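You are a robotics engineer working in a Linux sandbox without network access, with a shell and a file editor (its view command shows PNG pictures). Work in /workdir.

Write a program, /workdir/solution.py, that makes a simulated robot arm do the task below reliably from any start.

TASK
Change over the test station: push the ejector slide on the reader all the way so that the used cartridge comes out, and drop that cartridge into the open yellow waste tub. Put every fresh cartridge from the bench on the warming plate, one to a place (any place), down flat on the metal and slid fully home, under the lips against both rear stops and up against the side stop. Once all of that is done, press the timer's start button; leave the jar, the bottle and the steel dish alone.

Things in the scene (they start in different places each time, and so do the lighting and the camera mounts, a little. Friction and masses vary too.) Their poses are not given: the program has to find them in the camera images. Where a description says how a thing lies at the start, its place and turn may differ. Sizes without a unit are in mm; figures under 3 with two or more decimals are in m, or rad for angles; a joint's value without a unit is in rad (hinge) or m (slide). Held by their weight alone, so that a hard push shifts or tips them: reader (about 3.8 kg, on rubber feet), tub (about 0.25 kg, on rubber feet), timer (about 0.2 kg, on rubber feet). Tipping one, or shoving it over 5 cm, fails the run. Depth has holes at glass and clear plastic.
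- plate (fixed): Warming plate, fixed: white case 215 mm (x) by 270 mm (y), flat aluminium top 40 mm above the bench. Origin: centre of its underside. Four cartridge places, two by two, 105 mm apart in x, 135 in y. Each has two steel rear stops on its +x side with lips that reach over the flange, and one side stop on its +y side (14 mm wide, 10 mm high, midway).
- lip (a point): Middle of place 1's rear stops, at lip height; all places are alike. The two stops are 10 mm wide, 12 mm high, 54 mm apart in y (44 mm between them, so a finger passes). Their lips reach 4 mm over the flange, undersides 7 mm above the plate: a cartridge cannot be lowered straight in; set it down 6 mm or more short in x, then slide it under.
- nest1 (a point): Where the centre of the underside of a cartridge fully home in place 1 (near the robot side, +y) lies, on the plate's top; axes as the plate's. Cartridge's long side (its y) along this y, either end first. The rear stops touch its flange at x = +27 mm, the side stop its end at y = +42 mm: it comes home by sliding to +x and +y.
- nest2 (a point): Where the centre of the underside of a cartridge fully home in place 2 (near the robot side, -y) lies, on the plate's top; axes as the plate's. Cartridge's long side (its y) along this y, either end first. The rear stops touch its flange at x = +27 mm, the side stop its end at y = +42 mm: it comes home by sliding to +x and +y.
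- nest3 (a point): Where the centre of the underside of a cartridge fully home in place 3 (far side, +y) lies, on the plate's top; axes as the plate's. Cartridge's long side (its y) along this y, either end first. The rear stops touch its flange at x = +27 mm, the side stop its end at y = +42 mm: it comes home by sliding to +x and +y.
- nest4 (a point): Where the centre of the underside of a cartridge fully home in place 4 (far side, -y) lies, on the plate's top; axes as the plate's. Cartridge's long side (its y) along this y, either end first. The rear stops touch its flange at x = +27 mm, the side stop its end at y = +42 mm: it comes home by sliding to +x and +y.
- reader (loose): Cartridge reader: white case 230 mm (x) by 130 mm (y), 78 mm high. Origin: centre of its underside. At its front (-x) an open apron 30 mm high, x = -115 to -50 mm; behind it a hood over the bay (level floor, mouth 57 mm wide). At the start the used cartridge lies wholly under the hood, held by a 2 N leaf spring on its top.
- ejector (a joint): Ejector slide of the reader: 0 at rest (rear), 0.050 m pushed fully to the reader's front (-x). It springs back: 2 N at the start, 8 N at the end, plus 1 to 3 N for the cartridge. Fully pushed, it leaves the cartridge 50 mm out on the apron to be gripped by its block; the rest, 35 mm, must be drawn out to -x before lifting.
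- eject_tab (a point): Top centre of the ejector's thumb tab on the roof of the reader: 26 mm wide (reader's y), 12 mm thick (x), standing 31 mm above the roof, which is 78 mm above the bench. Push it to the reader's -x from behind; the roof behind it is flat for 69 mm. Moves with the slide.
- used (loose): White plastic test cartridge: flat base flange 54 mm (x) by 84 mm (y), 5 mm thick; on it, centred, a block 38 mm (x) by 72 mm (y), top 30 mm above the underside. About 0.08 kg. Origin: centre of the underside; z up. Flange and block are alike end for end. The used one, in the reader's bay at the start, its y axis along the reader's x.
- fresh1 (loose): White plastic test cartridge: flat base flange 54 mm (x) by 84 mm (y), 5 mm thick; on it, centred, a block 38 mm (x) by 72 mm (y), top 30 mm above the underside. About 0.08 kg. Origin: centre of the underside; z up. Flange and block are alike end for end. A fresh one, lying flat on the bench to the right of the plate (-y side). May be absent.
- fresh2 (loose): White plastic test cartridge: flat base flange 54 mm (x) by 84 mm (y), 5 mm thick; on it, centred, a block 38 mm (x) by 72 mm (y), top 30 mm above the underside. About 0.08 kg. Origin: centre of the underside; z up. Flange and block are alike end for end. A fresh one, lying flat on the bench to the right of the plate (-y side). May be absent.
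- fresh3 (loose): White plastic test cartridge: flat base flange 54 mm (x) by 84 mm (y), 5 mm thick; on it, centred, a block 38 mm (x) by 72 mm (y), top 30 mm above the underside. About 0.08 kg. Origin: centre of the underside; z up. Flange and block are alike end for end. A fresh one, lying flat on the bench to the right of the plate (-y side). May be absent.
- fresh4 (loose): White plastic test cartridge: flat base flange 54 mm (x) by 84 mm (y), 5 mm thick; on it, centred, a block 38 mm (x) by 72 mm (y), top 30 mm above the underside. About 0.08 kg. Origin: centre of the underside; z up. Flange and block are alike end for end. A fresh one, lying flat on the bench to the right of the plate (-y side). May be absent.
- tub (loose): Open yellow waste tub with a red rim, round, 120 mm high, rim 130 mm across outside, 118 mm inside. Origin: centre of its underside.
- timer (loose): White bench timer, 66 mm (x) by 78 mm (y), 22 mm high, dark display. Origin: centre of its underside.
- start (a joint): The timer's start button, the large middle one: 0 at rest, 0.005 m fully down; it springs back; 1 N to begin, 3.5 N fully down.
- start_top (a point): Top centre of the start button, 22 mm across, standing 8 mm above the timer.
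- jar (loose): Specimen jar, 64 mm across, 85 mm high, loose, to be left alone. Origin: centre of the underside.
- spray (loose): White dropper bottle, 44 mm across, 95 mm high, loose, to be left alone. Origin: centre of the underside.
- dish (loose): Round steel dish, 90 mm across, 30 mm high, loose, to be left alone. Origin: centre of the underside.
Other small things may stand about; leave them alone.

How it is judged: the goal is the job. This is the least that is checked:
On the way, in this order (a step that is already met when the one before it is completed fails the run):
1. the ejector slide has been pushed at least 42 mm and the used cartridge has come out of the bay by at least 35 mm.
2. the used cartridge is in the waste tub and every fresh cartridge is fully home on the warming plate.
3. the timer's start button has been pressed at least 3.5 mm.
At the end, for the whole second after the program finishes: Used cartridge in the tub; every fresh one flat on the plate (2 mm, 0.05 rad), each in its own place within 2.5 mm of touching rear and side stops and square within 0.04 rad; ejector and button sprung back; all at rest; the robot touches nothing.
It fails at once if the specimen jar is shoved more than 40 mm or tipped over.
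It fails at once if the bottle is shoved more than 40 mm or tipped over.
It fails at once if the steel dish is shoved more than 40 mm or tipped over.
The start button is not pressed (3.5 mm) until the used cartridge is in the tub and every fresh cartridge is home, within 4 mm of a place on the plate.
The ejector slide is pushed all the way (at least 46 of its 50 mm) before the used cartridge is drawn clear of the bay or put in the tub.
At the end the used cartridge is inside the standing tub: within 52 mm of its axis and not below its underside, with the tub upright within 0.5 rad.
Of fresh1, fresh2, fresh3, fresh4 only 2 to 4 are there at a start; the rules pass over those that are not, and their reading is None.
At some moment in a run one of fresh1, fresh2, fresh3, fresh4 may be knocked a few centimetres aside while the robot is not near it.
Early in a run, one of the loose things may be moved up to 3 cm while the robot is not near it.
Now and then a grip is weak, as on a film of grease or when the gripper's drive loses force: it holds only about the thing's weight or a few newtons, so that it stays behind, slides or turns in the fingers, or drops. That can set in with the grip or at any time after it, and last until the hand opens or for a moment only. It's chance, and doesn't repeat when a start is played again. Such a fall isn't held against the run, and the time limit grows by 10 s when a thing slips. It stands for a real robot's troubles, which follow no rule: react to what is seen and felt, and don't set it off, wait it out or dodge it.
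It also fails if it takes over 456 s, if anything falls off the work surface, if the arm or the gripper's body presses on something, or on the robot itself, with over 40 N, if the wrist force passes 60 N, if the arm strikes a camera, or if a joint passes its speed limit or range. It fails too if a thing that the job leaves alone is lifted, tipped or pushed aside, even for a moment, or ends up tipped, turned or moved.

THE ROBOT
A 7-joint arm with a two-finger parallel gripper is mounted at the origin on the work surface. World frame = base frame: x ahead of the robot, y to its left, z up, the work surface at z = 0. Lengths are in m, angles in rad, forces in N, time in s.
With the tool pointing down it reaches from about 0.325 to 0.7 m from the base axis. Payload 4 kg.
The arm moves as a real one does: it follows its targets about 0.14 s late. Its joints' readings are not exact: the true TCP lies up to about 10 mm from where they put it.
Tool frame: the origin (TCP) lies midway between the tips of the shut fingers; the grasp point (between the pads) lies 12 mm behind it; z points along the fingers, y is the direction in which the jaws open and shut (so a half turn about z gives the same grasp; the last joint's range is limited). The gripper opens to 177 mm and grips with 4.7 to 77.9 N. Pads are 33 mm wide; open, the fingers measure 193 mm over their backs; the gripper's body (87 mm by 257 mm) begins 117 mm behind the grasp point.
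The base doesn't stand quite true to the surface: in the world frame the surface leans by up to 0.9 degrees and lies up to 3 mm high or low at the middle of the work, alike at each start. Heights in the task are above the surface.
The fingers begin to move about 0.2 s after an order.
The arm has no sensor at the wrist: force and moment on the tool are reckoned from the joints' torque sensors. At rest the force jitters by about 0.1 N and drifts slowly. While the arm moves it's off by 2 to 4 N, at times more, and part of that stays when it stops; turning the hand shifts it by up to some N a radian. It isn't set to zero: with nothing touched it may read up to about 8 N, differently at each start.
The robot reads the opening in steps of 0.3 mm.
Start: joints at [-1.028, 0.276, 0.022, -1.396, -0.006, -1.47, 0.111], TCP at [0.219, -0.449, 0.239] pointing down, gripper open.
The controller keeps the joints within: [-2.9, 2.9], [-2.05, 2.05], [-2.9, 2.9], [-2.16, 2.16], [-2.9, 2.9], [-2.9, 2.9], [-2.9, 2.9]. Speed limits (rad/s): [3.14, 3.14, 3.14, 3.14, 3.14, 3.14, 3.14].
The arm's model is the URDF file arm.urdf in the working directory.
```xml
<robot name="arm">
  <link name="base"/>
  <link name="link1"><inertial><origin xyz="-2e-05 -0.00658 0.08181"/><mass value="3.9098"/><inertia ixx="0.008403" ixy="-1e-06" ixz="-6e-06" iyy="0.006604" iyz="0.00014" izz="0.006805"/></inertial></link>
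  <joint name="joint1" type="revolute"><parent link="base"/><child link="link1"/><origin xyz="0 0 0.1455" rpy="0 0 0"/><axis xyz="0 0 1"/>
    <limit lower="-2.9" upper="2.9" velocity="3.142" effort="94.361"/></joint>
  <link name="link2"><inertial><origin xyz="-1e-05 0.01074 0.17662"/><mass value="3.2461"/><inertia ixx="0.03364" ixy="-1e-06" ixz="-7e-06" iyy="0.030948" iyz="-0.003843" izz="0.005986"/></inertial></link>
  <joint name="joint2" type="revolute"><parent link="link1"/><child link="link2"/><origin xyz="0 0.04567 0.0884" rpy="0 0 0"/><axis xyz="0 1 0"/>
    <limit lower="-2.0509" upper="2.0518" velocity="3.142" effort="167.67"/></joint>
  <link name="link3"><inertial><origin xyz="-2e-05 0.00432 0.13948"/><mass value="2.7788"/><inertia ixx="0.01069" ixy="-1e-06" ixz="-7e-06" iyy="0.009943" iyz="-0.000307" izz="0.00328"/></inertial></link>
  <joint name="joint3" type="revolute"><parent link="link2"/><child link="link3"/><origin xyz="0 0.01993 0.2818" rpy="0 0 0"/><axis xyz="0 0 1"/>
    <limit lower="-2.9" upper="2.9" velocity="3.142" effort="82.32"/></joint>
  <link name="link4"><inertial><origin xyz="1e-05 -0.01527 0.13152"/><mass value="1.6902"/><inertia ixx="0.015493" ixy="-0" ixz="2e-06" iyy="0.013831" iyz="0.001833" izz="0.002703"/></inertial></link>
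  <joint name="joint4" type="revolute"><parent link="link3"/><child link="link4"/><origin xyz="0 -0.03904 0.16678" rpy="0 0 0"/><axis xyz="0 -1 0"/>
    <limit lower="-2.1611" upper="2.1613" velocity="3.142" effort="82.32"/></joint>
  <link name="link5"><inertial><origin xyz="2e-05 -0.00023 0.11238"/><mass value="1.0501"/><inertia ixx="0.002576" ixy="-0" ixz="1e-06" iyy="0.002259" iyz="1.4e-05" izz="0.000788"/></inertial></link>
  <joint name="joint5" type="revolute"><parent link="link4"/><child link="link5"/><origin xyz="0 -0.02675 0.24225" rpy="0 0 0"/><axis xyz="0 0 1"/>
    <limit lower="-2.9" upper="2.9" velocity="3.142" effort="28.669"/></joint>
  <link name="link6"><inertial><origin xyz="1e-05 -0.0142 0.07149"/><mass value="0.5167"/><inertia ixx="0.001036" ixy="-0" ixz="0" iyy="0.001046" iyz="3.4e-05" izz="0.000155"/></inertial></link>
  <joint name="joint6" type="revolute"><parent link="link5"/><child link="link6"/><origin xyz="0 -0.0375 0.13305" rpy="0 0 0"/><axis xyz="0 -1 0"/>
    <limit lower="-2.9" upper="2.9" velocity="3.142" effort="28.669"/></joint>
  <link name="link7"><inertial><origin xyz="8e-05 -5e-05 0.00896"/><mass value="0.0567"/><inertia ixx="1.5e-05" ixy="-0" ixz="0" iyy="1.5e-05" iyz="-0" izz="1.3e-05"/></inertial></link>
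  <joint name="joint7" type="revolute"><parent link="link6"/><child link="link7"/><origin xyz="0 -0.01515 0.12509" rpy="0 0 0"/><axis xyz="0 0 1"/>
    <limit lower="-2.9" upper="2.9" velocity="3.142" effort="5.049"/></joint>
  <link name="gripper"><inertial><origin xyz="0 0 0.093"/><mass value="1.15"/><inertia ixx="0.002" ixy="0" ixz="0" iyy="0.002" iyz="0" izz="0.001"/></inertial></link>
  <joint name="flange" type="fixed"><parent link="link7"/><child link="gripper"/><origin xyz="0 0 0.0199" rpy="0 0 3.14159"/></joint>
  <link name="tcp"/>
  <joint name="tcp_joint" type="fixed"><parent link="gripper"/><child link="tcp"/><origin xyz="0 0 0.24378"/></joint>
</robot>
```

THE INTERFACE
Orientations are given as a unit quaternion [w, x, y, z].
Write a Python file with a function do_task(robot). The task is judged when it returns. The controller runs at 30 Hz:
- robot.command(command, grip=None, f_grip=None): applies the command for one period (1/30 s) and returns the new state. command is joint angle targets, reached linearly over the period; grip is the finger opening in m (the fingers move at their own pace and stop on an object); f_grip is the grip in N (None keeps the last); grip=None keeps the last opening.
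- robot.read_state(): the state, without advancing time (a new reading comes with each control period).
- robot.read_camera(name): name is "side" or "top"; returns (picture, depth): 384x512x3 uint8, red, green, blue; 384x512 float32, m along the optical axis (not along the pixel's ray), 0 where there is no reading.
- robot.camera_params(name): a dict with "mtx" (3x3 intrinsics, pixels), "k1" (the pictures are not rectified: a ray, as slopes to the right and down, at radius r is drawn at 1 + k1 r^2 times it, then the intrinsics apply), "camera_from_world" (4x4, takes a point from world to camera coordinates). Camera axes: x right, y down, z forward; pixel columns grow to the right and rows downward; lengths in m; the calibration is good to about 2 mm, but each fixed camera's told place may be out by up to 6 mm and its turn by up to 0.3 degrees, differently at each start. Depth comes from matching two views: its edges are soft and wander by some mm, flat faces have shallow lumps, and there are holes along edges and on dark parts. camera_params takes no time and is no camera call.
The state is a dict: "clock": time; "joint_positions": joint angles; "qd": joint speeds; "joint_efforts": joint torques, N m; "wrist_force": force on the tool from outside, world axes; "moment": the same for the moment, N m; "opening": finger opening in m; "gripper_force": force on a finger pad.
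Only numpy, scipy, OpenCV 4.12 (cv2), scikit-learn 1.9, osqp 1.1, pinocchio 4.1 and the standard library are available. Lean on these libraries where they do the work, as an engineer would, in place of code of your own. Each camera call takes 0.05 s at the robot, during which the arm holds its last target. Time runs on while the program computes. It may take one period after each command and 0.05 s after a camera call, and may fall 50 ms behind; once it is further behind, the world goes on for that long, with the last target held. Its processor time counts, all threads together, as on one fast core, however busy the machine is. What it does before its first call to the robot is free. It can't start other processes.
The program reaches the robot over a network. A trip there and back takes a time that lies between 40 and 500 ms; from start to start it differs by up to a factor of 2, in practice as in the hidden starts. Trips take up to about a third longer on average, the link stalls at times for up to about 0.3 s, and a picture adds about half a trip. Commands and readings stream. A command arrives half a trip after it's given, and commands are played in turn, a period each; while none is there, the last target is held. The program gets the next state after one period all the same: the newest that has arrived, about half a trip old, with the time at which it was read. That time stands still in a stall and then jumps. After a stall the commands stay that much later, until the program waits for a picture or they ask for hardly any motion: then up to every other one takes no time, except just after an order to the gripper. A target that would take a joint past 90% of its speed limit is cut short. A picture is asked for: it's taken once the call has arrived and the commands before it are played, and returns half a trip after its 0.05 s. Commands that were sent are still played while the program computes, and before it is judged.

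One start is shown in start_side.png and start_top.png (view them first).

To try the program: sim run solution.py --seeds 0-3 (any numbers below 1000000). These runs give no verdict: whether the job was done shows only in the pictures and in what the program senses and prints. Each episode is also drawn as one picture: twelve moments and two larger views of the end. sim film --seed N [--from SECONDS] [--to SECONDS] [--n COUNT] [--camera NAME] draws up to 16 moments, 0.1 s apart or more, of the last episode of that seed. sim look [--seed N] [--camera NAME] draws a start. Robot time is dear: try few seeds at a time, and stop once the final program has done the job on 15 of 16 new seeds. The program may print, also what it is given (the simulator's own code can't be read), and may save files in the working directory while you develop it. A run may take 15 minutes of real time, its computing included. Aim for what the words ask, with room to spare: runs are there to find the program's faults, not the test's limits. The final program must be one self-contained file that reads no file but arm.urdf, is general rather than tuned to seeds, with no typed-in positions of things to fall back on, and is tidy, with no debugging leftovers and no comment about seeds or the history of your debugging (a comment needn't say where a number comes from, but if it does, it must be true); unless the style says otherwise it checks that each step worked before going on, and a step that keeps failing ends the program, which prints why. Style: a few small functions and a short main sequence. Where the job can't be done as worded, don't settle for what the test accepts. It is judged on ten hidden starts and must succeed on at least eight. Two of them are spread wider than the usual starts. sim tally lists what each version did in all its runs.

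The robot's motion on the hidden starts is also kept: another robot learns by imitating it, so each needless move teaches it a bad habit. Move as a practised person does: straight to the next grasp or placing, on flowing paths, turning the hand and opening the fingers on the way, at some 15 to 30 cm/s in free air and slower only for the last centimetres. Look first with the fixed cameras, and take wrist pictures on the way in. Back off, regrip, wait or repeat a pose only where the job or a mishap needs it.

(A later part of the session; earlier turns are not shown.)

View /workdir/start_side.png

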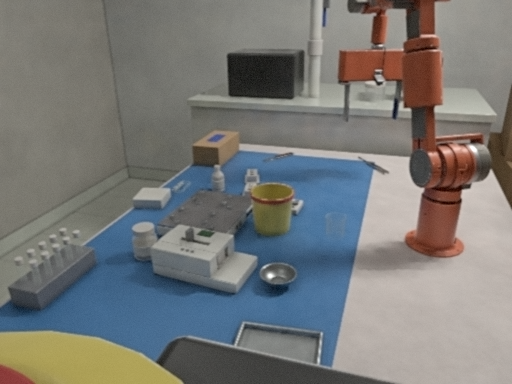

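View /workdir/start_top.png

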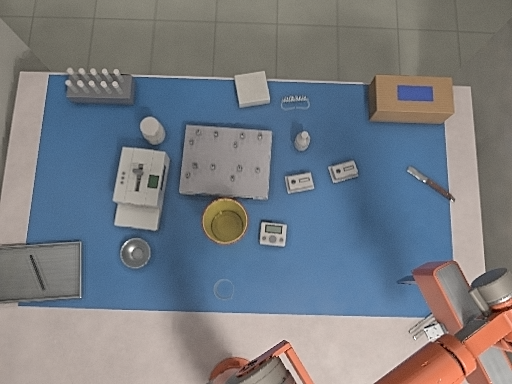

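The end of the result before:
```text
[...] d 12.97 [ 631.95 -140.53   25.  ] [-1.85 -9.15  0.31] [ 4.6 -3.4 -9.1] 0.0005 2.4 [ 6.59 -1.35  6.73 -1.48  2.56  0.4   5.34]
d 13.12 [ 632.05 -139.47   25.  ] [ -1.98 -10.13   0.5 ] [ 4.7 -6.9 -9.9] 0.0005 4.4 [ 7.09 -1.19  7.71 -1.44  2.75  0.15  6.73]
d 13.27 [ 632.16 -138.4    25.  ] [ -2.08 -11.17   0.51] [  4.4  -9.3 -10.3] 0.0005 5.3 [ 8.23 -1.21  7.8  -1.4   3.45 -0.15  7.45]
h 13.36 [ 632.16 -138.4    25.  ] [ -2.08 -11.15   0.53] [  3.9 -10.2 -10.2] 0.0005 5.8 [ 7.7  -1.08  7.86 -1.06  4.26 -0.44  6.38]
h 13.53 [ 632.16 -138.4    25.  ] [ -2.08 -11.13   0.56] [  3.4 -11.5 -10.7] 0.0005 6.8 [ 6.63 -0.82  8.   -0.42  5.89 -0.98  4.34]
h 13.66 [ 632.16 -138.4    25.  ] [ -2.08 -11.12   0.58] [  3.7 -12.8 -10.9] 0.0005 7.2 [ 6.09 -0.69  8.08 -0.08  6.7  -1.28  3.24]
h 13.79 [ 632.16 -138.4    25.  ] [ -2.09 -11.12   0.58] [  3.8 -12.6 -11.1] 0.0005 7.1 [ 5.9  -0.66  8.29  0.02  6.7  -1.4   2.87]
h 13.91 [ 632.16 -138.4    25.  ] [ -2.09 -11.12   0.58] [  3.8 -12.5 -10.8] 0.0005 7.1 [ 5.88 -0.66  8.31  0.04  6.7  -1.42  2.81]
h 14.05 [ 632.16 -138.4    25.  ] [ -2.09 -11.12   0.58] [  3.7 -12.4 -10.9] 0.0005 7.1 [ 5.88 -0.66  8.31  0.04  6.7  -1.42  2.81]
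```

```bash
cd /workdir; cat > solution.py <<'E'
"""Change over the test station: eject and discard the used cartridge, load the warming plate,
start the timer.

Positions are in the bench frame: the world as the top camera sees it, levelled so that the bench
is z = 0. A pose is (x, y, yaw). Each picture also shows the hand, which ties the arm to that frame.
"""
from collections import deque, namedtuple

import cv2
import numpy as np
import pinocchio as pin
from scipy.spatial import cKDTree

cv2.setNumThreads(1)

# Things: sizes, heights above the bench, and places in each thing's own frame.
BLOCK, BLOCK_TOP = (0.038, 0.072), 0.030
FLANGE_HALF_LENGTH = 0.042
PLATE, PLATE_TOP = (0.215, 0.270), 0.040
NESTS = np.array([(0.051, 0.065), (-0.054, 0.065), (0.051, -0.070), (-0.054, -0.070)])
ROOF, ROOF_TOP, APRON_TOP = (0.165, 0.130), 0.078, 0.030
MOUTH_X, TAB_BACK_X, STROKE = -0.0825, 0.0135, 0.050  # from the middle of the roof
TUB_RADIUS, TUB_TOP = 0.065, 0.120
TIMER, TIMER_TOP = (0.066, 0.078), 0.022
BUTTON, BUTTON_DOWN = (-0.016, 0.0), 0.025
# Marks on top faces, drawn in turn: (x, y, size in x, size in y, corner radius, darkness).
CARTRIDGE_MARKS = [(0, 0.020, 0.013, 0.013, 0.0065, 1.0), (0, -0.014, 0.013, 0.034, 0, 0.7),
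                   (0, -0.014, 0.008, 0.028, 0, 0.1)]
TIMER_MARKS = [(0.014, 0, 0.025, 0.051, 0, 1.0), (0.014, 0, 0.019, 0.044, 0, 0.4),
               (-0.016, 0, 0.022, 0.022, 0.011, 0.4), (-0.016, 0.026, 0.011, 0.011, 0.0055, 0.6),
               (-0.016, -0.026, 0.011, 0.011, 0.0055, 0.6)]

# Hand: the grey panel on top of its body, and the fingers.
PANEL, PANEL_HEIGHT = (0.044, 0.244), 0.2438
PAD_HALF_WIDTH, FINGER_THICKNESS = 0.0165, 0.008
GRIP_FORCE = 20.0
GRIP_HEIGHT = 0.015  # fingertips above a cartridge's underside, which clears the stops

# Motion.
DT = 1 / 30
SPEED, ACCELERATION, TURN_RATE = 0.28, 0.8, 1.6
CORNER = 0.040
SERVO_LEAD = 0.08  # seconds by which targets run ahead, against the arm's lag
CRUISE_HEIGHT = 0.100
ARM_HEIGHT = 0.135  # whatever is seen above this is the arm
SET_DOWN_SHORT = np.array([0.012, 0.008])
TRIES = 5
UP = np.array([0.0, 0.0, 1.0])

Cartridge = namedtuple("Cartridge", "pose z flat size")  # z: height of the underside
Grasp = namedtuple("Grasp", "tip yaw width opening highest")
# A guarded end of a move: contact may come `within` this distance of the end. From there on the
# target is at most `lead` ahead of the hand, which bounds the force however slow the link is.
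Guard = namedtuple("Guard", "within lead force")


class Mishap(Exception):
    """A step went wrong and can be tried again after a fresh look."""


class Failure(Exception):
    """The job cannot go on."""


# ---------------------------------------------------------------- geometry

def rotation(angle):
    c, s = np.cos(angle), np.sin(angle)
    return np.array([[c, -s], [s, c]])


def to_bench(pose, xy):
    return np.asarray(xy) @ rotation(pose[2]).T + pose[:2]


def to_local(pose, xy):
    return (np.asarray(xy) - pose[:2]) @ rotation(pose[2])


def axis(angle):
    return np.array([np.cos(angle), np.sin(angle), 0.0])


def half_turn_wrap(angle):
    return (angle + np.pi / 2) % np.pi - np.pi / 2


def grid(half, step):
    """Points covering +-half about the origin; rows run along x, columns along y."""
    n = np.round(np.broadcast_to(half, 2) / step).astype(int)
    return np.moveaxis(np.mgrid[-n[0]:n[0] + 1, -n[1]:n[1] + 1], 0, -1) * step


def outside(xy, size, radius=0.0):
    """Signed distance to a centred, rounded rectangle."""
    dx = np.abs(xy[..., 0]) - size[0] / 2 + radius
    dy = np.abs(xy[..., 1]) - size[1] / 2 + radius
    corner = np.hypot(np.maximum(dx, 0), np.maximum(dy, 0))
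    return corner + np.minimum(np.maximum(dx, dy), 0) - radius


def peak_shift(values, i):
    """Where, relative to index i, a parabola through the neighbouring values peaks."""
    if not 0 < i < len(values) - 1:
        return 0.0
    a, b, c = values[i - 1:i + 2]
    return float(np.clip((c - a) / max(2 * (2 * b - a - c), 1e-9), -0.5, 0.5))


def rounded_path(points, step=0.001):
    """Evenly spaced points along a polyline with rounded corners, and their arc lengths."""
    points = np.array(points)
    points = points[np.r_[True, np.linalg.norm(np.diff(points, axis=0), axis=1) > 1e-5]]
    legs = np.diff(points, axis=0)
    lengths = np.linalg.norm(legs, axis=1)
    shares = np.full(len(legs), 0.5)
    shares[[0, -1]] = 0.65
    cuts = legs * np.minimum(CORNER / lengths, shares)[:, None]
    u = np.linspace(0, 1, 60)[:, None]
    bends = [p - before * (1 - u) ** 2 + after * u ** 2
             for p, before, after in zip(points[1:-1], cuts, cuts[1:])]
    curve = np.vstack([points[:1], *bends, points[-1:]])
    arc = np.r_[0, np.cumsum(np.linalg.norm(np.diff(curve, axis=0), axis=1))]
    even = np.linspace(0, arc[-1], int(arc[-1] / step) + 3)
    return np.column_stack([np.interp(even, arc, c) for c in curve.T]), even


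# ---------------------------------------------------------------- vision

class Camera:
    """The top camera. Its first picture fixes the bench frame."""

    def __init__(self, robot):
        self.robot = robot
        params = robot.camera_params("top")
        self.focal, self.centre = np.diag(params["mtx"])[:2], params["mtx"][:2, 2]
        self.k1 = params["k1"]
        drawn = (np.dstack(np.meshgrid(np.arange(512), np.arange(384))) - self.centre) / self.focal
        slopes = drawn
        for _ in range(3):
            slopes = drawn / (1 + self.k1 * (slopes ** 2).sum(-1, keepdims=True))
        rays = np.dstack([slopes, np.ones((384, 512))])
        world_from_camera = np.linalg.inv(params["camera_from_world"])
        picture, depth = robot.read_camera("top")
        points = (rays * depth[..., None])[::3, ::3][depth[::3, ::3] > 0]
        self.bench = self.level(points @ world_from_camera[:3, :3].T + world_from_camera[:3, 3])
        bench_from_camera = np.linalg.inv(self.bench) @ world_from_camera
        self.axes, self.position = bench_from_camera[:3, :3], bench_from_camera[:3, 3]
        self.rays = (rays @ self.axes.T).astype(np.float32)
        self.first = View(self, picture, depth)

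    @staticmethod
    def level(points):
        """World-from-bench transform, from a plane fitted to the surface within the arm's reach."""
        x, y, z = points.T
        points = points[(x > 0.25) & (x < 0.75) & (abs(y) < 0.45) & (abs(z) < 0.03)]
        terms = np.c_[points[:, :2], np.ones(len(points))]
        plane = np.array([0, 0, np.median(points[:, 2])])
        for tolerance in (0.012, 0.006, 0.004, 0.004):
            near = abs(terms @ plane - points[:, 2]) < tolerance
            plane = np.linalg.lstsq(terms[near], points[near, 2], rcond=None)[0]
        return pin.SE3(pin.exp3(np.array([plane[1], -plane[0], 0])), plane[2] * UP).homogeneous

    def project(self, xy, z):
        points = np.concatenate([xy, np.full(xy.shape[:-1] + (1,), z)], -1)
        seen = (points - self.position) @ self.axes
        slopes = seen[..., :2] / seen[..., 2:]
        slopes *= 1 + self.k1 * (slopes[..., :1] ** 2 + slopes[..., 1:] ** 2)
        return (slopes * self.focal + self.centre).astype(np.float32)

    def take(self):
        return View(self, *self.robot.read_camera("top"))


class View:
    """One picture, with the bench-frame point behind each pixel."""

    def __init__(self, camera, picture, depth):
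        self.camera = camera
        self.red, self.green, self.blue = cv2.split(picture.astype(np.float32) + 1)
        filled = np.where(depth > 0, depth, cv2.medianBlur(depth, 3))
        filled[filled <= 0] = np.nan
        self.points = camera.rays * filled[..., None] + camera.position.astype(np.float32)
        self.height = np.ascontiguousarray(self.points[..., 2])
        self.arm = cv2.dilate((self.height > ARM_HEIGHT).astype(np.uint8), np.ones((5, 5)))

    def sample(self, image, pose, z, half, step, method=cv2.INTER_LINEAR):
        """The image as it lies on the level plane at height z, in a patch about the pose."""
        return cv2.remap(image, self.camera.project(to_bench(pose, grid(half, step)), z), None, method)

    def hidden(self, pose, z, size):
        """Whether the arm covers part of a level rectangle."""
        return self.sample(self.arm, pose, z, np.divide(size, 2), 0.004).mean() > 0.1

    def level_evidence(self, z, below, above):
        """+1 where a face at height z shows, -1 where the camera sees lower, 0 where it can't tell."""
        evidence = np.clip((self.height - z + below) / (0.6 * below), -1, 1)
        return np.where((self.height < z + above) & (self.arm == 0), evidence, 0).astype(np.float32)

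    def match(self, evidence, z, size, pose, reach, turns, step, radius=0.0, count=1):
        """The best places near the pose for an outline on the plane z, as (score, pose)."""
        half = np.hypot(*size) / 2 + 0.010
        patch = self.sample(evidence, np.r_[pose[:2], 0], z, half + np.asarray(reach), step)
        cells = grid(half, step).astype(np.float32)
        scores = []
        for turn in turns:
            distance = outside(cells @ rotation(pose[2] + turn).astype(np.float32), size, radius)
            kernel = np.clip(-distance / step, -1, 1) * np.clip((0.010 - distance) / step, 0, 1)
            kernel = (kernel / abs(kernel).sum()).astype(np.float32)
            scores.append(cv2.matchTemplate(patch, kernel, cv2.TM_CCORR))
        scores = np.array(scores)
        best, found = scores.max(0), []
        for _ in range(count):
            i, j = np.unravel_index(best.argmax(), best.shape)
            k = scores[:, i, j].argmax()
            cell = [i + peak_shift(scores[k, :, j], i), j + peak_shift(scores[k, i], j)]
            turn = np.interp(k + peak_shift(scores[:, i, j], k), range(len(turns)), turns)
            shift = (cell - (np.array(best.shape) - 1) / 2) * step
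            found.append((best[i, j], pose + np.r_[shift, turn]))
            cv2.circle(best, (int(j), int(i)), int(0.04 / step), -1, -1)
        return found

    def find_face(self, size, z, pose, reach, swing, below):
        """Score and pose of a box's top face, searched coarsely and then finely."""
        evidence = self.level_evidence(z, below, 0.008)
        z -= below / 2  # midway down the strip of wall that counts as face
        turns = np.arange(-swing, swing + 0.01, 0.1)
        pose = self.match(evidence, z, size, pose, reach, turns, 0.005)[0][1]
        return self.match(evidence, z, size, pose, 0.008, np.linspace(-0.06, 0.06, 7), 0.002)[0]

    def fit_marks(self, marks, size, z, pose, turns):
        """Correlation and refined pose of the marks on a top face, which may lie turned."""
        step, slack = 0.001, 6
        half = np.divide(size, 2) - 0.004
        cells = grid(half, step)
        template = np.ones(cells.shape[:2], np.float32)
        for x, y, length, width, radius, darkness in marks:
            cover = np.clip(0.5 - outside(cells - (x, y), (length, width), radius) / step, 0, 1)
            template += cover * (1 - darkness - template)
        template = cv2.GaussianBlur(template, (0, 0), 1.2)
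        options = []
        for turn in turns:
            turned = pose + (0, 0, turn)
            patch = self.sample(self.green, turned, z, half + slack * step, step, cv2.INTER_CUBIC)
            _, score, _, corner = cv2.minMaxLoc(cv2.matchTemplate(patch, template, cv2.TM_CCOEFF_NORMED))
            options.append((score, corner, patch, turned))
        score, corner, patch, pose = max(options, key=lambda option: option[0])
        if score < 0.4:
            return score, pose
        try:
            score, warp = cv2.findTransformECC(
                template, patch, np.float32([[1, 0, corner[0]], [0, 1, corner[1]]]),
                cv2.MOTION_EUCLIDEAN, (cv2.TERM_CRITERIA_COUNT, 12, 0), None, 3)
        except cv2.error:
            return 0.0, pose
        middle = (np.array(template.shape[::-1]) - 1) / 2
        shift = (warp @ np.r_[middle, 1] - middle - slack)[::-1] * step
        return score, np.r_[to_bench(pose, shift), pose[2] - np.arctan2(warp[1, 0], warp[0, 0])]

    def find_cartridges(self, ground, around, reach):
        """The upright cartridges in plain sight on a surface at height `ground`."""
        z = ground + BLOCK_TOP
        evidence = self.level_evidence(z, 0.013, 0.014 if ground else 0.008)
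        turns = np.arange(-8, 8) * np.pi / 16
        found = []
        for score, pose in self.match(evidence, z, BLOCK, around, reach, turns, 0.004, count=8):
            if score < 0.4 or self.hidden(pose, z, BLOCK):
                continue
            top = np.nanmedian(self.sample(self.height, pose, z, (0.012, 0.028), 0.002))
            flat = abs(top - z) < 0.004
            top = z if flat else top
            score, pose = self.fit_marks(CARTRIDGE_MARKS, BLOCK, top, pose, (0, np.pi))
            if score > 0.65:
                found.append(Cartridge(pose, top - BLOCK_TOP, flat, BLOCK))
        return found

    def find_timer(self, around, reach):
        evidence = self.level_evidence(TIMER_TOP, 0.011, 0.006)
        turns = np.arange(-4, 4) * np.pi / 16
        fits = [self.fit_marks(TIMER_MARKS, TIMER, TIMER_TOP, pose, np.arange(4) * np.pi / 2)
                for _, pose in self.match(evidence, TIMER_TOP, TIMER, around, reach, turns, 0.004, count=3)]
        return max(fits, key=lambda fit: fit[0])

    def find_tub(self, around, reach):
        yellow = (self.green - self.blue) / (self.green + self.blue)
        evidence = np.clip((yellow - 0.1) / 0.3, -1, 1) * (self.arm == 0)
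        size = (2 * TUB_RADIUS, 2 * TUB_RADIUS)
        return self.match(evidence, TUB_TOP, size, around, reach, [0], 0.003, TUB_RADIUS)[0]

    def find_hand(self, tip, yaw):
        """How far the hand is seen from where the arm reports it, or None if it is not in sight.

        The grey panel on the hand has an orange rim, so redness rises outwards across its edges.
        """
        step, slack = 0.001, 22
        pose, z = np.r_[tip[:2], yaw - np.pi / 2], tip[2] + PANEL_HEIGHT
        heights = self.sample(self.height, pose, z, (0.015, 0.11), 0.002)
        heights = heights[abs(heights - z) < 0.022]
        if len(heights) < 150:
            return None
        z = np.median(heights)
        half = np.divide(PANEL, 2) + slack * step
        redness = (self.red - self.green) / (self.red + self.green)
        redness = self.sample(redness, pose, z, half, step, cv2.INTER_CUBIC)
        clear = ~(self.sample(self.height, pose, z, half, step) > z + 0.015)
        across, along = np.gradient(redness) * clear
        shift = []
        for rises in (across[:, slack:-slack].mean(1), along[slack + 8:-slack - 8].mean(0)):
            edges = np.maximum(rises[-2 * slack - 1:], 0) - np.minimum(rises[:2 * slack + 1], 0)
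            i = edges.argmax()
            if edges[i] < 0.012:
                return None
            shift.append((i + peak_shift(edges, i) - slack) * step)
        return np.r_[to_bench(pose, shift), z - PANEL_HEIGHT] - tip


class Scene:
    """What is known of the things on the bench, kept up to date picture by picture."""

    def __init__(self, camera, arm):
        self.camera, self.arm = camera, arm
        self.view = view = camera.first
        self.surface = np.where(view.arm[..., None], 0, np.nan_to_num(view.points))
        self.workspace = np.array([0.5, 0.0, 0.0]), (0.26, 0.52)
        self.plate = self.require("plate", view.find_face(PLATE, PLATE_TOP, *self.workspace, 0.5, 0.02))
        self.reader = self.require("reader", view.find_face(ROOF, ROOF_TOP, *self.workspace, 0.7, 0.012))
        self.tub = self.require("tub", view.find_tub(*self.workspace))
        self.timer = self.require("timer", view.find_timer(*self.workspace))
        self.nests = [np.r_[xy, self.plate[2]] for xy in to_bench(self.plate, NESTS)]
        self.taken = set()
        self.find_cartridges()
        self.count = len(self.cartridges)
        if not self.count:
            raise Failure("no fresh cartridge is in sight")

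    @staticmethod
    def require(name, fit):
        if fit[0] < 0.4:
            raise Failure(f"the {name} is not in sight")
        return fit[1]

    def look(self):
        """Take a picture; update the arm's offset and the map of the surface."""
        self.view = view = self.camera.take()
        tip = self.arm.calibrate(view)
        fingers = np.linalg.norm(view.points[..., :2] - tip[:2], axis=-1) < 0.05
        fresh = (view.arm == 0) & (view.height < ARM_HEIGHT) & ~fingers
        self.surface[fresh] = view.points[fresh]

    def find_reader(self):
        fit = self.view.find_face(ROOF, ROOF_TOP, self.reader, 0.045, 0.3, 0.012)
        self.reader = self.require("reader", fit)

    def find_tub(self):
        score, pose = self.view.find_tub(self.tub, 0.045)
        if score > 0.4:
            self.tub = pose

    def find_timer(self):
        if not self.view.hidden(self.timer, TIMER_TOP, TIMER):
            score, pose = self.view.find_timer(self.timer, 0.045)
            if score > 0.7:
                self.timer = pose

    def find_cartridges(self):
        view = self.view
        self.cartridges = (view.find_cartridges(0, *self.workspace)
                           + view.find_cartridges(PLATE_TOP, self.plate, 0.14))
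        for i, nest in enumerate(self.nests):
            if any(self.nest_of(cartridge) == i for cartridge in self.cartridges):
                self.taken.add(i)
            elif not view.hidden(nest, PLATE_TOP + BLOCK_TOP, (0.08, 0.11)):
                self.taken.discard(i)

    def nest_of(self, cartridge):
        distances = [np.linalg.norm(cartridge.pose[:2] - nest[:2]) for nest in self.nests]
        return int(np.argmin(distances)) if min(distances) < 0.05 and cartridge.z > 0.03 else None

    def misfit(self, cartridge):
        """Shift and turn of a cartridge from its nest's home; None unless it lies flat in one."""
        i = self.nest_of(cartridge)
        if i is None or not cartridge.flat:
            return None
        nest = self.nests[i]
        return np.r_[to_local(nest, cartridge.pose[:2]), half_turn_wrap(cartridge.pose[2] - nest[2])]

    def is_home(self, cartridge):
        misfit = self.misfit(cartridge)
        return misfit is not None and np.all(abs(misfit) < (0.0022, 0.0022, 0.04))

    def find_ejected(self):
        """The used cartridge on the reader's apron, or None."""
        around = np.r_[to_bench(self.reader, (MOUTH_X - 0.03, 0)), self.reader[2] + np.pi / 2]
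        z = APRON_TOP + BLOCK_TOP
        evidence = self.view.level_evidence(z, 0.013, 0.008)
        cells = self.view.points[..., :2]
        evidence[outside(to_local(self.reader, cells), ROOF) < 0.004] = 0
        score, pose = self.view.match(evidence, z - 0.006, BLOCK, around, 0.04, np.linspace(-0.6, 0.6, 13), 0.002)[0]
        return Cartridge(pose, APRON_TOP, True, BLOCK) if score > 0.3 else None

    def find_stray(self, before):
        """A cartridge in any attitude: the largest low, white heap that the map `before` lacks."""
        view = self.view
        new = (view.height > before[..., 2] + 0.012) & (view.arm == 0) & (view.red > 0.7 * view.blue)
        xy = view.points[..., :2]
        new &= np.linalg.norm(xy - self.tub[:2], axis=-1) > TUB_RADIUS + 0.005
        for cartridge in self.cartridges:
            new &= outside(to_local(cartridge.pose, xy), BLOCK) > 0.008
        new = cv2.morphologyEx(new.astype(np.uint8), cv2.MORPH_OPEN, np.ones((4, 4)))
        _, labels, stats, _ = cv2.connectedComponentsWithStats(new)
        for label in 1 + np.argsort(-stats[1:, cv2.CC_STAT_AREA]):
            heap = view.points[labels == label]
            centre, size, degrees = cv2.minAreaRect(heap[:, :2] * 1000)
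            if 20 < min(size) < 70 and 45 < max(size) < 105:
                yaw = np.radians(degrees) + (np.pi / 2 if size[0] > size[1] else 0)
                z = max(np.median(heap[:, 2]) - BLOCK_TOP, -0.005)
                return Cartridge(np.r_[np.divide(centre, 1000), yaw], z, False, np.sort(size) / 1000)
        return None

    def tub_is_filled(self):
        floor = self.view.sample(self.view.height, self.tub, 0.02, 0.028, 0.003)
        return np.mean((floor > 0.018) & (floor < 0.1)) > 0.25

    def points_near(self, xy, radius):
        points = self.surface.reshape(-1, 3)
        return points[(abs(points[:, 0] - xy[0]) < radius) & (abs(points[:, 1] - xy[1]) < radius)]


# ---------------------------------------------------------------- arm

class Arm:
    """Cartesian moves with the tool pointing down; yaw is the direction in which the jaws open."""

    def __init__(self, robot, bench):
        self.robot, self.bench = robot, pin.SE3(bench)
        self.model = pin.buildModelFromUrdf("arm.urdf")
        self.data, self.frame = self.model.createData(), self.model.getFrameId("tcp")
        self.offset, self.sightings = np.zeros(3), []
        self.readings = deque(maxlen=6)
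        self.note(robot.read_state())
        self.delay = 0.4
        self.q = self.state["joint_positions"].copy()
        tool = self.tool(self.q)
        self.target, self.yaw = tool.translation, np.arctan2(tool.rotation[1, 1], tool.rotation[0, 1])
        self.held = None  # width of what the fingers hold

    def tool(self, q):
        pin.framesForwardKinematics(self.model, self.data, q)
        return self.bench.actInv(self.data.oMf[self.frame])

    def note(self, state):
        self.state = state
        if not self.readings or state["clock"] > self.readings[-1][0]:
            self.readings.append((state["clock"], self.tool(state["joint_positions"]).translation,
                                  state["wrist_force"], state["opening"]))

    @property
    def aim(self):
        """Where the fingertips are told to be."""
        return self.target + self.offset

    @property
    def tip(self):
        """Where the fingertips were at the last reading."""
        return self.readings[-1][1] + self.offset

    @property
    def force(self):
        return np.mean([reading[2] for reading in list(self.readings)[-3:]], axis=0)

    def calibrate(self, view):
        """Compare the hand in a picture just taken with the arm's own reading."""
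        self.note(self.robot.read_state())
        tip = self.readings[-1][1]
        offset = view.find_hand(tip, self.yaw)
        if offset is not None:
            self.sightings.append((tip[:2], offset))
        self.use_offset_for(tip)
        return self.tip

    def use_offset_for(self, point):
        if self.sightings:
            places, offsets = map(np.array, zip(*self.sightings))
            weights = (((places - point[:2]) ** 2).sum(1) + 0.07 ** 2) ** -2
            self.offset = np.average(offsets, axis=0, weights=weights)

    def nearest_yaw(self, yaw, point):
        """Of the yaws that give the same grasp, the nearest that the last joint can reach."""
        options = self.yaw + half_turn_wrap(yaw - self.yaw) + np.array([0, -np.pi, np.pi])
        swing = np.arctan2(point[1], point[0]) - np.arctan2(self.target[1], self.target[0])
        reachable = options[abs(self.q[6] + swing - (options - self.yaw)) < 2.6]
        return reachable[abs(reachable - self.yaw).argmin()]

    def command(self, point, yaw, opening=None):
        goal = pin.SE3(np.column_stack([axis(yaw + np.pi / 2), axis(yaw), -UP]), point)
        for _ in range(2):
            error = pin.log6(self.tool(self.q).actInv(goal)).vector
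            jacobian = pin.computeFrameJacobian(self.model, self.data, self.q, self.frame, pin.LOCAL)
            posture = np.zeros(7)
            posture[2] = -0.02 * self.q[2]  # keep the elbow upright
            damped = jacobian @ jacobian.T + 1e-5 * np.eye(6)
            self.q = self.q + posture + jacobian.T @ np.linalg.solve(damped, error - jacobian @ posture)
        self.note(self.robot.command(self.q, opening, GRIP_FORCE))

    def hold(self, opening=None):
        self.command(self.target, self.yaw, opening)

    def stalled(self, direction):
        (t0, p0, *_), (t1, p1, *_) = self.readings[-4], self.readings[-1]
        return (p1 - p0) @ direction < 0.0015 * (t1 - t0)

    def plan(self, points, yaw, guard):
        """A path from the present target: points, yaws, arc lengths and speed limits."""
        path, arc = rounded_path([self.target] + [point - self.offset for point in points])
        level = np.r_[0, np.cumsum(np.linalg.norm(np.diff(path[:, :2], axis=0), axis=1) + 1e-7)]
        u = level / level[-1]
        yaws = self.yaw + (yaw - self.yaw) * u * u * (3 - 2 * u)
        curvature = np.linalg.norm(np.gradient(np.gradient(path, arc, axis=0), arc, axis=0), axis=1)
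        limits = np.minimum(np.sqrt(ACCELERATION / (curvature + 1e-6)),
                            TURN_RATE / (abs(np.gradient(yaws, arc)) + 1e-6)).clip(0.01, SPEED)
        if guard:
            limits[arc > arc[-1] - guard.within] = guard.lead / self.delay
        braking = 2 * 0.6 * ACCELERATION * arc
        limits = np.sqrt(np.minimum.accumulate((limits ** 2 + braking)[::-1])[::-1] - braking)
        return path, yaws, arc, limits

    def move(self, points, yaw=None, opening=None, guard=None, wait=True):
        """Flow through the points. A guarded move ends at a contact, and says if there was one.

        Unless it waits, a guarded move ends as soon as its last target is sent.
        """
        path, yaws, arc, limits = self.plan(points, self.yaw if yaw is None else yaw, guard)
        course = np.c_[path, yaws]
        slope = np.gradient(course, arc, axis=0)
        direction, length = slope[-1, :3], arc[-1]
        straight = length - arc[abs(slope[:, :3] - direction).sum(1) > 0.1].max(initial=0)
        start_force = baseline = self.force
        s = speed = stuck = 0.0
        stop, trouble = length, None
        while True:
            to_go = path[-1] - self.readings[-1][1]
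            left = to_go @ direction if np.linalg.norm(to_go) < straight + 0.01 else np.inf
            bound = stop
            if guard:
                bound = min(stop, length - min(left, guard.within) + guard.lead)
                if left > straight:
                    baseline = self.force
                elif s > 0 and self.stalled(direction):
                    stuck += DT
                    if (baseline - self.force) @ direction > guard.force or stuck > 1.5 + self.delay:
                        return left > 0.001
                else:
                    stuck = 0.0
            if stop - s < 1e-5 and (trouble or not (guard and wait) or left < 0.0015):
                break
            if not trouble and self.held and abs(self.state["opening"] - self.held) > 0.02:
                trouble, stop = "the cartridge slipped from the fingers", min(length, s + speed * 0.2)
            if np.linalg.norm(self.force - start_force) > 35:
                self.target = self.readings[-1][1]
                raise Mishap("the hand ran into something")
            room = max(bound - s, 0)
            speed = min(speed + ACCELERATION * DT, np.interp(s, arc, limits), room / DT,
                        np.sqrt(1.2 * ACCELERATION * room), room / 0.1 + 0.005)
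            s += speed * DT
            now, rate = (np.array([np.interp(s, arc, c) for c in table.T]) for table in (course, slope))
            self.target, self.yaw = now[:3], now[3]
            ahead = now + rate * min(speed * SERVO_LEAD, max(bound - s, 0))
            self.command(ahead[:3], ahead[3], opening)
        if trouble:
            raise Mishap(trouble)
        return False

    def feel(self, goal, guard, via=(), yaw=None, opening=None, preload=0.0005):
        """Move towards a goal where contact is expected, and on by `guard.within` if there is none."""
        before = via[-1] if len(via) else self.aim
        direction = (goal - before) / np.linalg.norm(goal - before)
        touched = self.move([*via, goal + guard.within * direction], yaw, opening, guard)
        if touched:
            self.target = self.target - direction * ((self.aim - self.tip) @ direction - preload)
        return touched

    def await_fingers(self, done):
        for _ in range(45):
            if done([reading[3] for reading in self.readings]):
                return True
            self.hold()
        return False


# ---------------------------------------------------------------- planning

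def route(arm, scene, goal, rise=0.0):
    """Corner points of a way up, across and down to the goal: round tall things, or over them."""
    arm.use_offset_for(goal)
    start = arm.aim
    radius, hang = (0.068, GRIP_HEIGHT) if arm.held else (0.058, 0.0)
    height = max(CRUISE_HEIGHT, goal[2] + rise)
    points = scene.surface[scene.surface[..., 2] > height - hang - 0.010]
    span = goal[:2] - start[:2]
    distance = np.linalg.norm(span)
    detour = []
    if len(points) and distance > 0.002:
        tree = cKDTree(points[:, :2])
        side = np.array([-span[1], span[0]]) / distance
        ends = tree.query([start[:2], goal[:2]])[0] - 0.003
        options = [[]] + [[start[:2] + share * span + sign * swerve * side]
                          for swerve in (0.025, 0.05, 0.08, 0.11) for share in (0.5, 0.25, 0.75)
                          for sign in (1, -1)]
        for detour in options if ends.min() > 0.025 else []:
            path, arc = rounded_path([start[:2], *detour, goal[:2]], 0.008)
            needed = np.minimum(ends[0] + 0.4 * arc, ends[1] + 0.4 * (arc[-1] - arc)).clip(0, radius)
            reach = np.linalg.norm(path, axis=1)
            if np.all(tree.query(path)[0] > needed) and 0.33 < reach.min() and reach.max() < 0.74:
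                break
        else:
            detour = []
            path, _ = rounded_path([start[:2], goal[:2]], 0.008)
            under = cKDTree(path).query(points[:, :2])[0] < radius
            height = max(height, points[under, 2].max(initial=0) + hang + 0.03)
    corners = [np.r_[start[:2], max(height, start[2])]] + [np.r_[xy, height] for xy in detour]
    return corners + [np.r_[goal[:2], height]]


def lookout(arm, scene, targets, then):
    """The place on the shortest way to `then` from which the arm hides none of the targets."""
    camera = scene.camera.position
    sights = np.array(targets) - camera
    sights /= np.linalg.norm(sights, axis=1, keepdims=True)
    places = (grid((0.3, 0.5), 0.025) + then[:2]).reshape(-1, 2)
    reach = np.linalg.norm(places, axis=1)
    places = places[(reach > 0.34) & (reach < 0.62) & (places[:, 0] > 0.2)]
    places = places[np.linalg.norm(places - scene.tub[:2], axis=1) > TUB_RADIUS + 0.05]
    tips = np.c_[places, np.full(len(places), CRUISE_HEIGHT)]
    out = np.c_[places, np.zeros(len(places))] / np.linalg.norm(places, axis=1, keepdims=True)
    left = np.cross(UP, out)
    # The arm as spheres: the hand's body, the wrist, the forearm.
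    spheres = [(tips + z * UP + t * axis(arm.yaw), 0.04)
               for z in (0.14, 0.23) for t in np.linspace(-0.1, 0.1, 5)]
    spheres += [(tips + 0.39 * UP + t * left, 0.055) for t in (0.0, 0.04, 0.08)]
    spheres += [(tips + (0.39 + 0.45 * t) * UP + 0.05 * left - t * out, 0.055) for t in (0.07, 0.14, 0.21, 0.28)]
    hidden = np.zeros((len(tips), len(sights)), bool)
    for centres, radius in spheres:
        relative = centres - camera
        hidden |= (relative ** 2).sum(1)[:, None] - (relative @ sights.T) ** 2 < radius ** 2
    cost = np.linalg.norm(places - arm.aim[:2], axis=1) + 1.5 * np.linalg.norm(places - then[:2], axis=1)
    return tips[(cost + hidden.sum(1)).argmin()]


def choose_grasp(scene, cartridge):
    """Across the block if the fingers have room there, otherwise end to end."""
    points = scene.points_near(cartridge.pose, 0.08)
    tip = np.r_[cartridge.pose[:2], cartridge.z + GRIP_HEIGHT]
    points = points[points[:, 2] > tip[2]]
    local = to_local(cartridge.pose, points[:, :2])
    others = outside(local, cartridge.size) > 0.006
    options = []
    for side in (0, 1):
        along, across = abs(local[others, side]), abs(local[others, 1 - side])
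        width = cartridge.size[side]
        for gap in (0.012, 0.008, 0.005):
            back = width / 2 + gap + FINGER_THICKNESS
            under = points[others, 2][(along < back + 0.004) & (across < PAD_HALF_WIDTH + 0.004)]
            grasp = Grasp(tip, cartridge.pose[2] + side * np.pi / 2, width, width + 2 * gap,
                          under.max(initial=cartridge.z + BLOCK_TOP))
            options.append((max(len(under), 1), grasp))
    return min(options, key=lambda option: option[0])[1]


# ---------------------------------------------------------------- steps

def look_from_aside(arm, scene, targets, then):
    place = lookout(arm, scene, targets, then)
    arm.move(route(arm, scene, place) + [place])
    arm.hold()
    scene.look()
    scene.find_cartridges()


def search(arm, scene, start, end):
    """After a mishap: let go, and look over the ground between two places."""
    if arm.held or arm.state["opening"] > 0.02:
        arm.held = None
        arm.hold(max(arm.state["opening"] + 0.016, 0.05))
        arm.await_fingers(lambda openings: False)
    way = np.linspace(start[:2], end[:2], 5)
    targets = [np.r_[xy + shift, 0.04] for xy in way for shift in grid(0.04, 0.04).reshape(-1, 2)[::2]]
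    look_from_aside(arm, scene, targets, arm.aim)


def pick(arm, scene, grasp):
    """Come down over the cartridge and grip it, taking a picture while the fingers shut."""
    via = route(arm, scene, grasp.tip, 0.045)
    guard = Guard(grasp.highest - grasp.tip[2], 0.007, 10.0)
    if arm.move(via + [grasp.tip], arm.nearest_yaw(grasp.yaw, grasp.tip), grasp.opening, guard, wait=False):
        raise Mishap("a finger came down on something")
    arm.hold(0.0)
    scene.look()
    scene.find_cartridges()
    scene.find_tub()
    shut = arm.await_fingers(lambda openings: max(openings[-3:]) < grasp.opening - 0.002
                             and np.ptp(openings[-3:]) < 0.0005)
    if not shut or abs(arm.state["opening"] - grasp.width) > 0.6 * grasp.width:
        raise Mishap("the fingers missed the cartridge")
    arm.held = arm.state["opening"]


def release(arm, scene):
    """Open the fingers, taking a picture meanwhile."""
    width, arm.held = arm.held, None
    arm.hold(width + 0.018)
    scene.look()
    scene.find_cartridges()
    scene.find_timer()
    if not arm.await_fingers(lambda openings: openings[-1] > width + 0.008):
        raise Failure("the fingers do not open")


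def eject(arm, scene):
    """Push the tab to its end stop with shut fingers; opening them lets it spring back."""
    def behind_tab(gap, height):
        return np.r_[to_bench(scene.reader, (TAB_BACK_X + PAD_HALF_WIDTH + gap, 0)), ROOF_TOP + height]

    for _ in range(TRIES):
        above = behind_tab(0.014, 0.055)
        arm.move(route(arm, scene, above, 0.02) + [above], arm.nearest_yaw(scene.reader[2] + np.pi / 2, above), 0.0)
        arm.hold()
        scene.look()
        scene.find_reader()
        via = [behind_tab(0.014, 0.055), behind_tab(0.014, 0.013), behind_tab(0.002, 0.013)]
        stopped = arm.feel(behind_tab(-STROKE, 0.013), Guard(0.016, 0.009, 13.0), via,
                           arm.nearest_yaw(scene.reader[2] + np.pi / 2, above), preload=0.004)
        arm.hold(0.062)
        scene.look()
        used = scene.find_ejected()
        arm.await_fingers(lambda openings: openings[-1] > 0.04)
        if stopped and used and MOUTH_X - to_local(scene.reader, used.pose[:2])[0] + FLANGE_HALF_LENGTH > 0.045:
            return used
        print("the ejector did not go all the way")
    raise Failure("the used cartridge does not come out")


def drop_in_tub(arm, scene, used):
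    """Grip the used cartridge, draw it clear of the hood if need be, and let it go over the tub."""
    ahead = MOUTH_X - to_local(scene.reader, used.pose[:2])[0]
    draw = []
    if used.flat and used.z == APRON_TOP and ahead < FLANGE_HALF_LENGTH + 0.008:
        out = -axis(scene.reader[2])
        shift = out * max(PAD_HALF_WIDTH + 0.006 - ahead, 0)
        tip = np.r_[used.pose[:2], APRON_TOP + GRIP_HEIGHT] + shift
        pick(arm, scene, Grasp(tip, scene.reader[2] + np.pi / 2, BLOCK[0], 0.062, APRON_TOP + BLOCK_TOP))
        clear = arm.aim + out * (FLANGE_HALF_LENGTH + 0.006 - ahead)
        draw = [clear, clear + 0.012 * out]
    else:
        shift = np.zeros(3)
        pick(arm, scene, choose_grasp(scene, used))
    yaw = arm.nearest_yaw(0.0, scene.tub)
    over = np.r_[scene.tub[:2] + rotation(yaw - arm.yaw) @ shift[:2], TUB_TOP + GRIP_HEIGHT + 0.003]
    height = TUB_TOP + 0.06  # clears the rim even if the cartridge swings down in the fingers
    foot = draw[-1] if draw else arm.aim
    arm.move(draw + [np.r_[foot[:2], height], np.r_[over[:2], height], over], yaw)
    release(arm, scene)


def discard(arm, scene, used):
    for _ in range(TRIES):
        before = scene.surface.copy()
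        try:
            return drop_in_tub(arm, scene, used)
        except Mishap as mishap:
            print(mishap)
        search(arm, scene, used.pose, scene.tub)
        scene.find_tub()
        if scene.tub_is_filled():
            return None
        upright = sorted(scene.cartridges, key=lambda cartridge: np.linalg.norm(cartridge.pose[:2] - scene.reader[:2]))
        used = scene.find_ejected() or scene.find_stray(before) or (upright[0] if upright else None)
        if used is None:
            raise Failure("the used cartridge is lost")
    raise Failure("the used cartridge does not get into the tub")


def slide_home(arm, nest, yaw):
    """Slide the held cartridge under the lips to the rear stops, then along them to the side stop."""
    for direction, lead in ((axis(nest[2]), 0.004), (axis(nest[2] + np.pi / 2), 0.004)):
        gap = max((nest[:2] - arm.aim[:2]) @ direction[:2], 0.001)
        if not arm.feel(arm.aim + gap * direction, Guard(0.012, lead, 4.0), yaw=yaw, preload=0.001):
            print("a stop was not felt")


def set_down(arm, scene, xy, ground, yaw, first=()):
    """Carry the cartridge to a place and lower it until it bears."""
    goal = np.r_[xy, ground + GRIP_HEIGHT]
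    if len(first):
        arm.move(first)
    if not arm.feel(goal, Guard(0.008, 0.0025, 4.0), route(arm, scene, goal, 0.045), yaw):
        raise Mishap("the cartridge did not touch down")
    if arm.tip[2] > goal[2] + 0.004:
        raise Mishap("the cartridge does not lie flat")


def load(arm, scene, cartridge):
    """Bring one fresh cartridge home from wherever it lies."""
    grasp = choose_grasp(scene, cartridge)
    own, misfit = scene.nest_of(cartridge), scene.misfit(cartridge)
    pick(arm, scene, grasp)
    scene.taken.discard(own)
    free = [i for i in range(len(NESTS)) if i not in scene.taken]
    if not free:
        raise Mishap("no place is free")
    index = own if own is not None else free[max(len(NESTS) - scene.count, 0)] if len(free) > len(NESTS) - scene.count else free[-1]
    nest = scene.nests[index]
    yaw = arm.nearest_yaw(nest[2] + grasp.yaw - cartridge.pose[2], nest)
    if misfit is None or not (np.all(abs(misfit[:2] + 0.008) < 0.011) and abs(misfit[2]) < 0.1):
        under_lips = misfit is not None and -0.012 < misfit[0] < 0.005
        first = [arm.aim - 0.012 * axis(nest[2])] if under_lips else []
        set_down(arm, scene, to_bench(nest, -SET_DOWN_SHORT), PLATE_TOP, yaw, first)
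    slide_home(arm, nest, yaw)
    release(arm, scene)
    scene.taken.add(index)


def load_plate(arm, scene):
    """Load cartridges until a look on the way to the timer shows them all home."""
    before = scene.surface.copy()
    for _ in range(scene.count + 2 * TRIES):
        loose = [c for c in scene.cartridges if not scene.is_home(c)
                 and np.linalg.norm(c.pose[:2] - arm.aim[:2]) > 0.02]
        if not loose:
            corners = [np.r_[to_bench(scene.nests[i], xy), PLATE_TOP + BLOCK_TOP]
                       for i in scene.taken or range(len(NESTS)) for xy in grid((0.019, 0.038), 0.019)[::2, ::2].reshape(-1, 2)]
            look_from_aside(arm, scene, corners, to_bench(scene.timer, BUTTON))
            loose = [c for c in scene.cartridges if not scene.is_home(c)]
            if not loose and len(scene.cartridges) >= scene.count:
                return
            loose = loose or [scene.find_stray(before)]
            if loose[0] is None:
                raise Failure("a fresh cartridge is lost")
        cartridge = min(loose, key=lambda c: np.linalg.norm(c.pose[:2] - scene.plate[:2]))
        before = scene.surface.copy()
        try:
            load(arm, scene, cartridge)
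        except Mishap as mishap:
            print(mishap)
            search(arm, scene, cartridge.pose, arm.aim)
    raise Failure("the fresh cartridges do not all go home")


def start_timer(arm, scene):
    for _ in range(TRIES):
        scene.find_timer()
        down = np.r_[to_bench(scene.timer, BUTTON), BUTTON_DOWN]
        bottomed = arm.feel(down, Guard(0.006, 0.0025, 6.0), route(arm, scene, down), opening=0.0)
        depth_error = arm.tip[2] - BUTTON_DOWN
        arm.move([arm.aim + 0.06 * UP])
        if bottomed and abs(depth_error) < 0.003:
            return
        print("the start button did not go down")
        look_from_aside(arm, scene, [down], down)
    raise Failure("the timer does not start")


def do_task(robot):
    try:
        camera = Camera(robot)
        arm = Arm(robot, camera.bench)
        scene = Scene(camera, arm)
        used = eject(arm, scene)
        discard(arm, scene, used)
        load_plate(arm, scene)
        start_timer(arm, scene)
        print("done")
    except (Mishap, Failure) as reason:
        print("stopped:", reason)
E
cat > off.py <<'E'
import os; os.environ['OMP_NUM_THREADS']='1'; os.environ['OPENBLAS_NUM_THREADS']='1'
from util import *
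import solution as S, time
np.set_printoptions(precision=4,suppress=True,linewidth=200)
class Fake:
    def __init__(s,p,im,st): s.p,s.im,s.st=p,im,st
    def camera_params(s,n): return s.p
    def read_camera(s,n): return s.im
    def read_state(s): return s.st
if __name__=='__main__':
  for k in range(8):
    d=load(k)
    for j in range(2):
        r=Fake(d['top_p'],d['top'][j],d['s']); t=time.process_time()
        c=S.Camera(r); a=S.Arm(r,c.bench); t1=time.process_time(); sc=S.Scene(c,a); t2=time.process_time(); sc.look(); t3=time.process_time(); sc.find_cartridges(); t4=time.process_time()
        print(k,np.diff([t,t1,t2,t3,t4]).round(2),sc.plate,sc.reader,sc.tub,sc.timer,a.offset,sc.tub_is_filled(),sc.find_ejected()); print('    ',*[x.pose for x in sc.cartridges])
  d=pickle.load(open('data/probe0.pkl','rb'))
  r=Fake(d['top_p'],d['shots'][0]['top'],d['shots'][0]['s']); c=S.Camera(r); a=S.Arm(r,c.bench)
  for s in d['shots']:
    T=a.tool(s['s']['joint_positions']); print(T.translation,S.View(c,*s['top']).find_hand(T.translation,np.arctan2(T.rotation[1,1],T.rotation[0,1])))
E
python off.py
```

```text
0 [0.06 0.17 0.03 0.05] [ 0.6238  0.0131 -0.0963] [ 0.5802  0.3094 -0.0041] [0.4068 0.1368 0.    ] [ 0.445  -0.0351 -0.1729] [ 0.0113  0.004  -0.0005] False None
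     [ 0.555  -0.3357  0.0475] [ 0.576  -0.1894  0.2335] [ 0.457  -0.3843  0.436 ] [ 0.4618 -0.1819 -0.0704] [ 0.4309 -0.0265 -0.1489]
0 [0.04 0.16 0.03 0.05] [ 0.624   0.0128 -0.0989] [ 0.5806  0.3099 -0.0123] [0.4067 0.1368 0.    ] [ 0.445  -0.0351 -0.1729] [ 0.0111  0.0039 -0.0005] False None
     [ 0.555  -0.3357  0.0491] [ 0.5759 -0.1894  0.2339] [ 0.4569 -0.3843  0.4365] [ 0.4617 -0.1818 -0.0711] [ 0.4309 -0.0265 -0.1482]
1 [0.04 0.15 0.03 0.04] [0.6512 0.     0.0838] [ 0.5398  0.2729 -0.1012] [ 0.4482 -0.0564  0.    ] [ 0.4547  0.0869 -0.3066] [ 0.0044  0.0095 -0.0053] False None
     [ 0.4721 -0.2016  0.4068] [ 0.3975 -0.3209 -0.0558] [0.4374 0.0861 2.8536]
1 [0.03 0.14 0.02 0.04] [0.6508 0.0003 0.0885] [ 0.5397  0.2736 -0.086 ] [ 0.4482 -0.0564  0.    ] [ 0.4547  0.0869 -0.3064] [ 0.0043  0.0096 -0.0052] False None
     [ 0.3975 -0.3209 -0.0572] [ 0.4721 -0.2016  0.4055]
2 [0.04 0.14 0.03 0.04] [ 0.6522  0.0171 -0.086 ] [ 0.546   0.2926 -0.2255] [ 0.427  -0.0302  0.    ] [0.4116 0.1702 0.0027] [0.0139 0.0029 0.0011] False None
     [ 0.462  -0.3374  0.0074] [ 0.3821 -0.246  -0.0765] [ 0.5405 -0.1827  0.4955] [ 0.6185 -0.3377 -0.0042]
2 [0.04 0.14 0.03 0.04] [ 0.6524  0.017  -0.0803] [ 0.5464  0.2927 -0.2207] [ 0.4271 -0.0301  0.    ] [0.4116 0.1702 0.0027] [0.0142 0.0028 0.0008] False None
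     [ 0.462  -0.3373  0.0063] [ 0.3822 -0.246  -0.0769] [ 0.5404 -0.1827  0.4951] [ 0.6185 -0.3376 -0.0056]
3 [0.03 0.14 0.02 0.04] [0.6545 0.0103 0.0167] [ 0.5738  0.3665 -0.2057] [0.4614 0.1297 0.    ] [ 0.4451 -0.0204  0.1194] [ 0.0096 -0.0019  0.0008] False None
     [ 0.4634 -0.2526  0.0196] [ 0.636  -0.3084  0.2958] [ 0.5717 -0.2082  0.4518] [ 0.4422 -0.4102 -0.5269]
3 [0.03 0.16 0.03 0.05] [0.6551 0.0103 0.0144] [ 0.5733  0.3665 -0.1941] [0.4613 0.1296 0.    ] [ 0.445  -0.0205  0.1191] [ 0.0095 -0.002   0.0009] False None
     [ 0.4634 -0.2526  0.0196] [ 0.5716 -0.2082  0.4527] [ 0.636  -0.3084  0.2953] [ 0.4422 -0.4101 -0.5268]
4 [0.03 0.16 0.03 0.04] [ 0.649   0.0236 -0.0888] [ 0.5695  0.3169 -0.184 ] [0.4101 0.1332 0.    ] [ 0.4369 -0.078  -0.3202] [ 0.0027  0.0014 -0.0065] False None
     [ 0.4107 -0.2612 -0.0704] [ 0.5571 -0.3561 -0.5072] [ 0.6125 -0.2449  0.2634]
4 [0.04 0.17 0.03 0.05] [ 0.6492  0.0233 -0.0906] [ 0.5694  0.3169 -0.1947] [0.4102 0.1332 0.    ] [ 0.4369 -0.078  -0.32  ] [ 0.0028  0.0014 -0.0065] False None
     [ 0.4107 -0.2612 -0.0711] [ 0.5572 -0.3561 -0.5065] [ 0.6125 -0.2449  0.2647] [ 0.4199 -0.0787  2.8307]
5 [0.04 0.13 0.02 0.04] [ 0.6384  0.0203 -0.0484] [ 0.5844  0.3091 -0.2403] [ 0.4241 -0.0953  0.    ] [0.4571 0.1873 0.2314] [ 0.005   0.0047 -0.0016] False None
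     [ 0.5357 -0.3716 -0.0792] [ 0.4312 -0.3198 -0.2914]
5 [0.04 0.13 0.03 0.04] [ 0.639   0.0204 -0.0468] [ 0.5844  0.31   -0.2404] [ 0.4241 -0.0953  0.    ] [0.4571 0.1873 0.2317] [ 0.0048  0.0046 -0.0015] False None
     [ 0.5358 -0.3716 -0.0794] [ 0.4312 -0.3198 -0.289 ]
6 [0.04 0.15 0.03 0.05] [ 0.6321  0.0215 -0.012 ] [ 0.5921  0.3714 -0.1235] [ 0.434 -0.023  0.   ] [0.4312 0.1658 0.3699] [ 0.0068 -0.0005  0.0016] False None
     [ 0.4654 -0.3709 -0.1376] [ 0.5526 -0.1678  0.2402] [ 0.6024 -0.3439  0.1978] [0.4185 0.1543 3.5167]
6 [0.04 0.13 0.02 0.04] [ 0.6317  0.0213 -0.02  ] [ 0.5918  0.3713 -0.1249] [ 0.4342 -0.0229  0.    ] [0.4313 0.1658 0.3696] [ 0.0071 -0.0005  0.0015] False None
     [ 0.4655 -0.371  -0.1384] [ 0.6025 -0.3439  0.1981] [ 0.5526 -0.1678  0.2395]
7 [0.04 0.13 0.02 0.04] [ 0.6296  0.0049 -0.0557] [0.5839 0.3506 0.0367] [ 0.4282 -0.0834  0.    ] [ 0.4468  0.0646 -0.037 ] [ 0.0085  0.0001 -0.0038] False None
     [ 0.6101 -0.2384 -0.202 ] [ 0.4524 -0.3349 -0.2624] [ 0.4658 -0.2137  0.4839]
7 [0.03 0.13 0.02 0.04] [ 0.6296  0.0049 -0.0487] [0.5839 0.3509 0.0392] [ 0.4284 -0.0834  0.    ] [ 0.4468  0.0646 -0.0365] [ 0.0087 -0.0001 -0.0039] False None
     [ 0.4524 -0.3349 -0.2614] [ 0.4658 -0.2137  0.484 ] [ 0.61   -0.2384 -0.2018]
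[ 0.2247 -0.4479  0.2392] [ 0.0124  0.0047 -0.0002]
[ 0.4512 -0.2495  0.1607] [0.0083 0.0061 0.0005]
[0.5014 0.2703 0.1587] [ 0.0062  0.0033 -0.0001]
[0.422  0.2706 0.1593] [0.0056 0.0018 0.0011]
[0.5511 0.0005 0.1592] [0.0074 0.0069 0.0003]
[0.5505 0.0002 0.0592] [0.006  0.0064 0.0016]
[0.5504 0.0002 0.0493] [0.0062 0.0071 0.0002]
[0.5512 0.0002 0.1465] [ 0.0068  0.0052 -0.0008]
```

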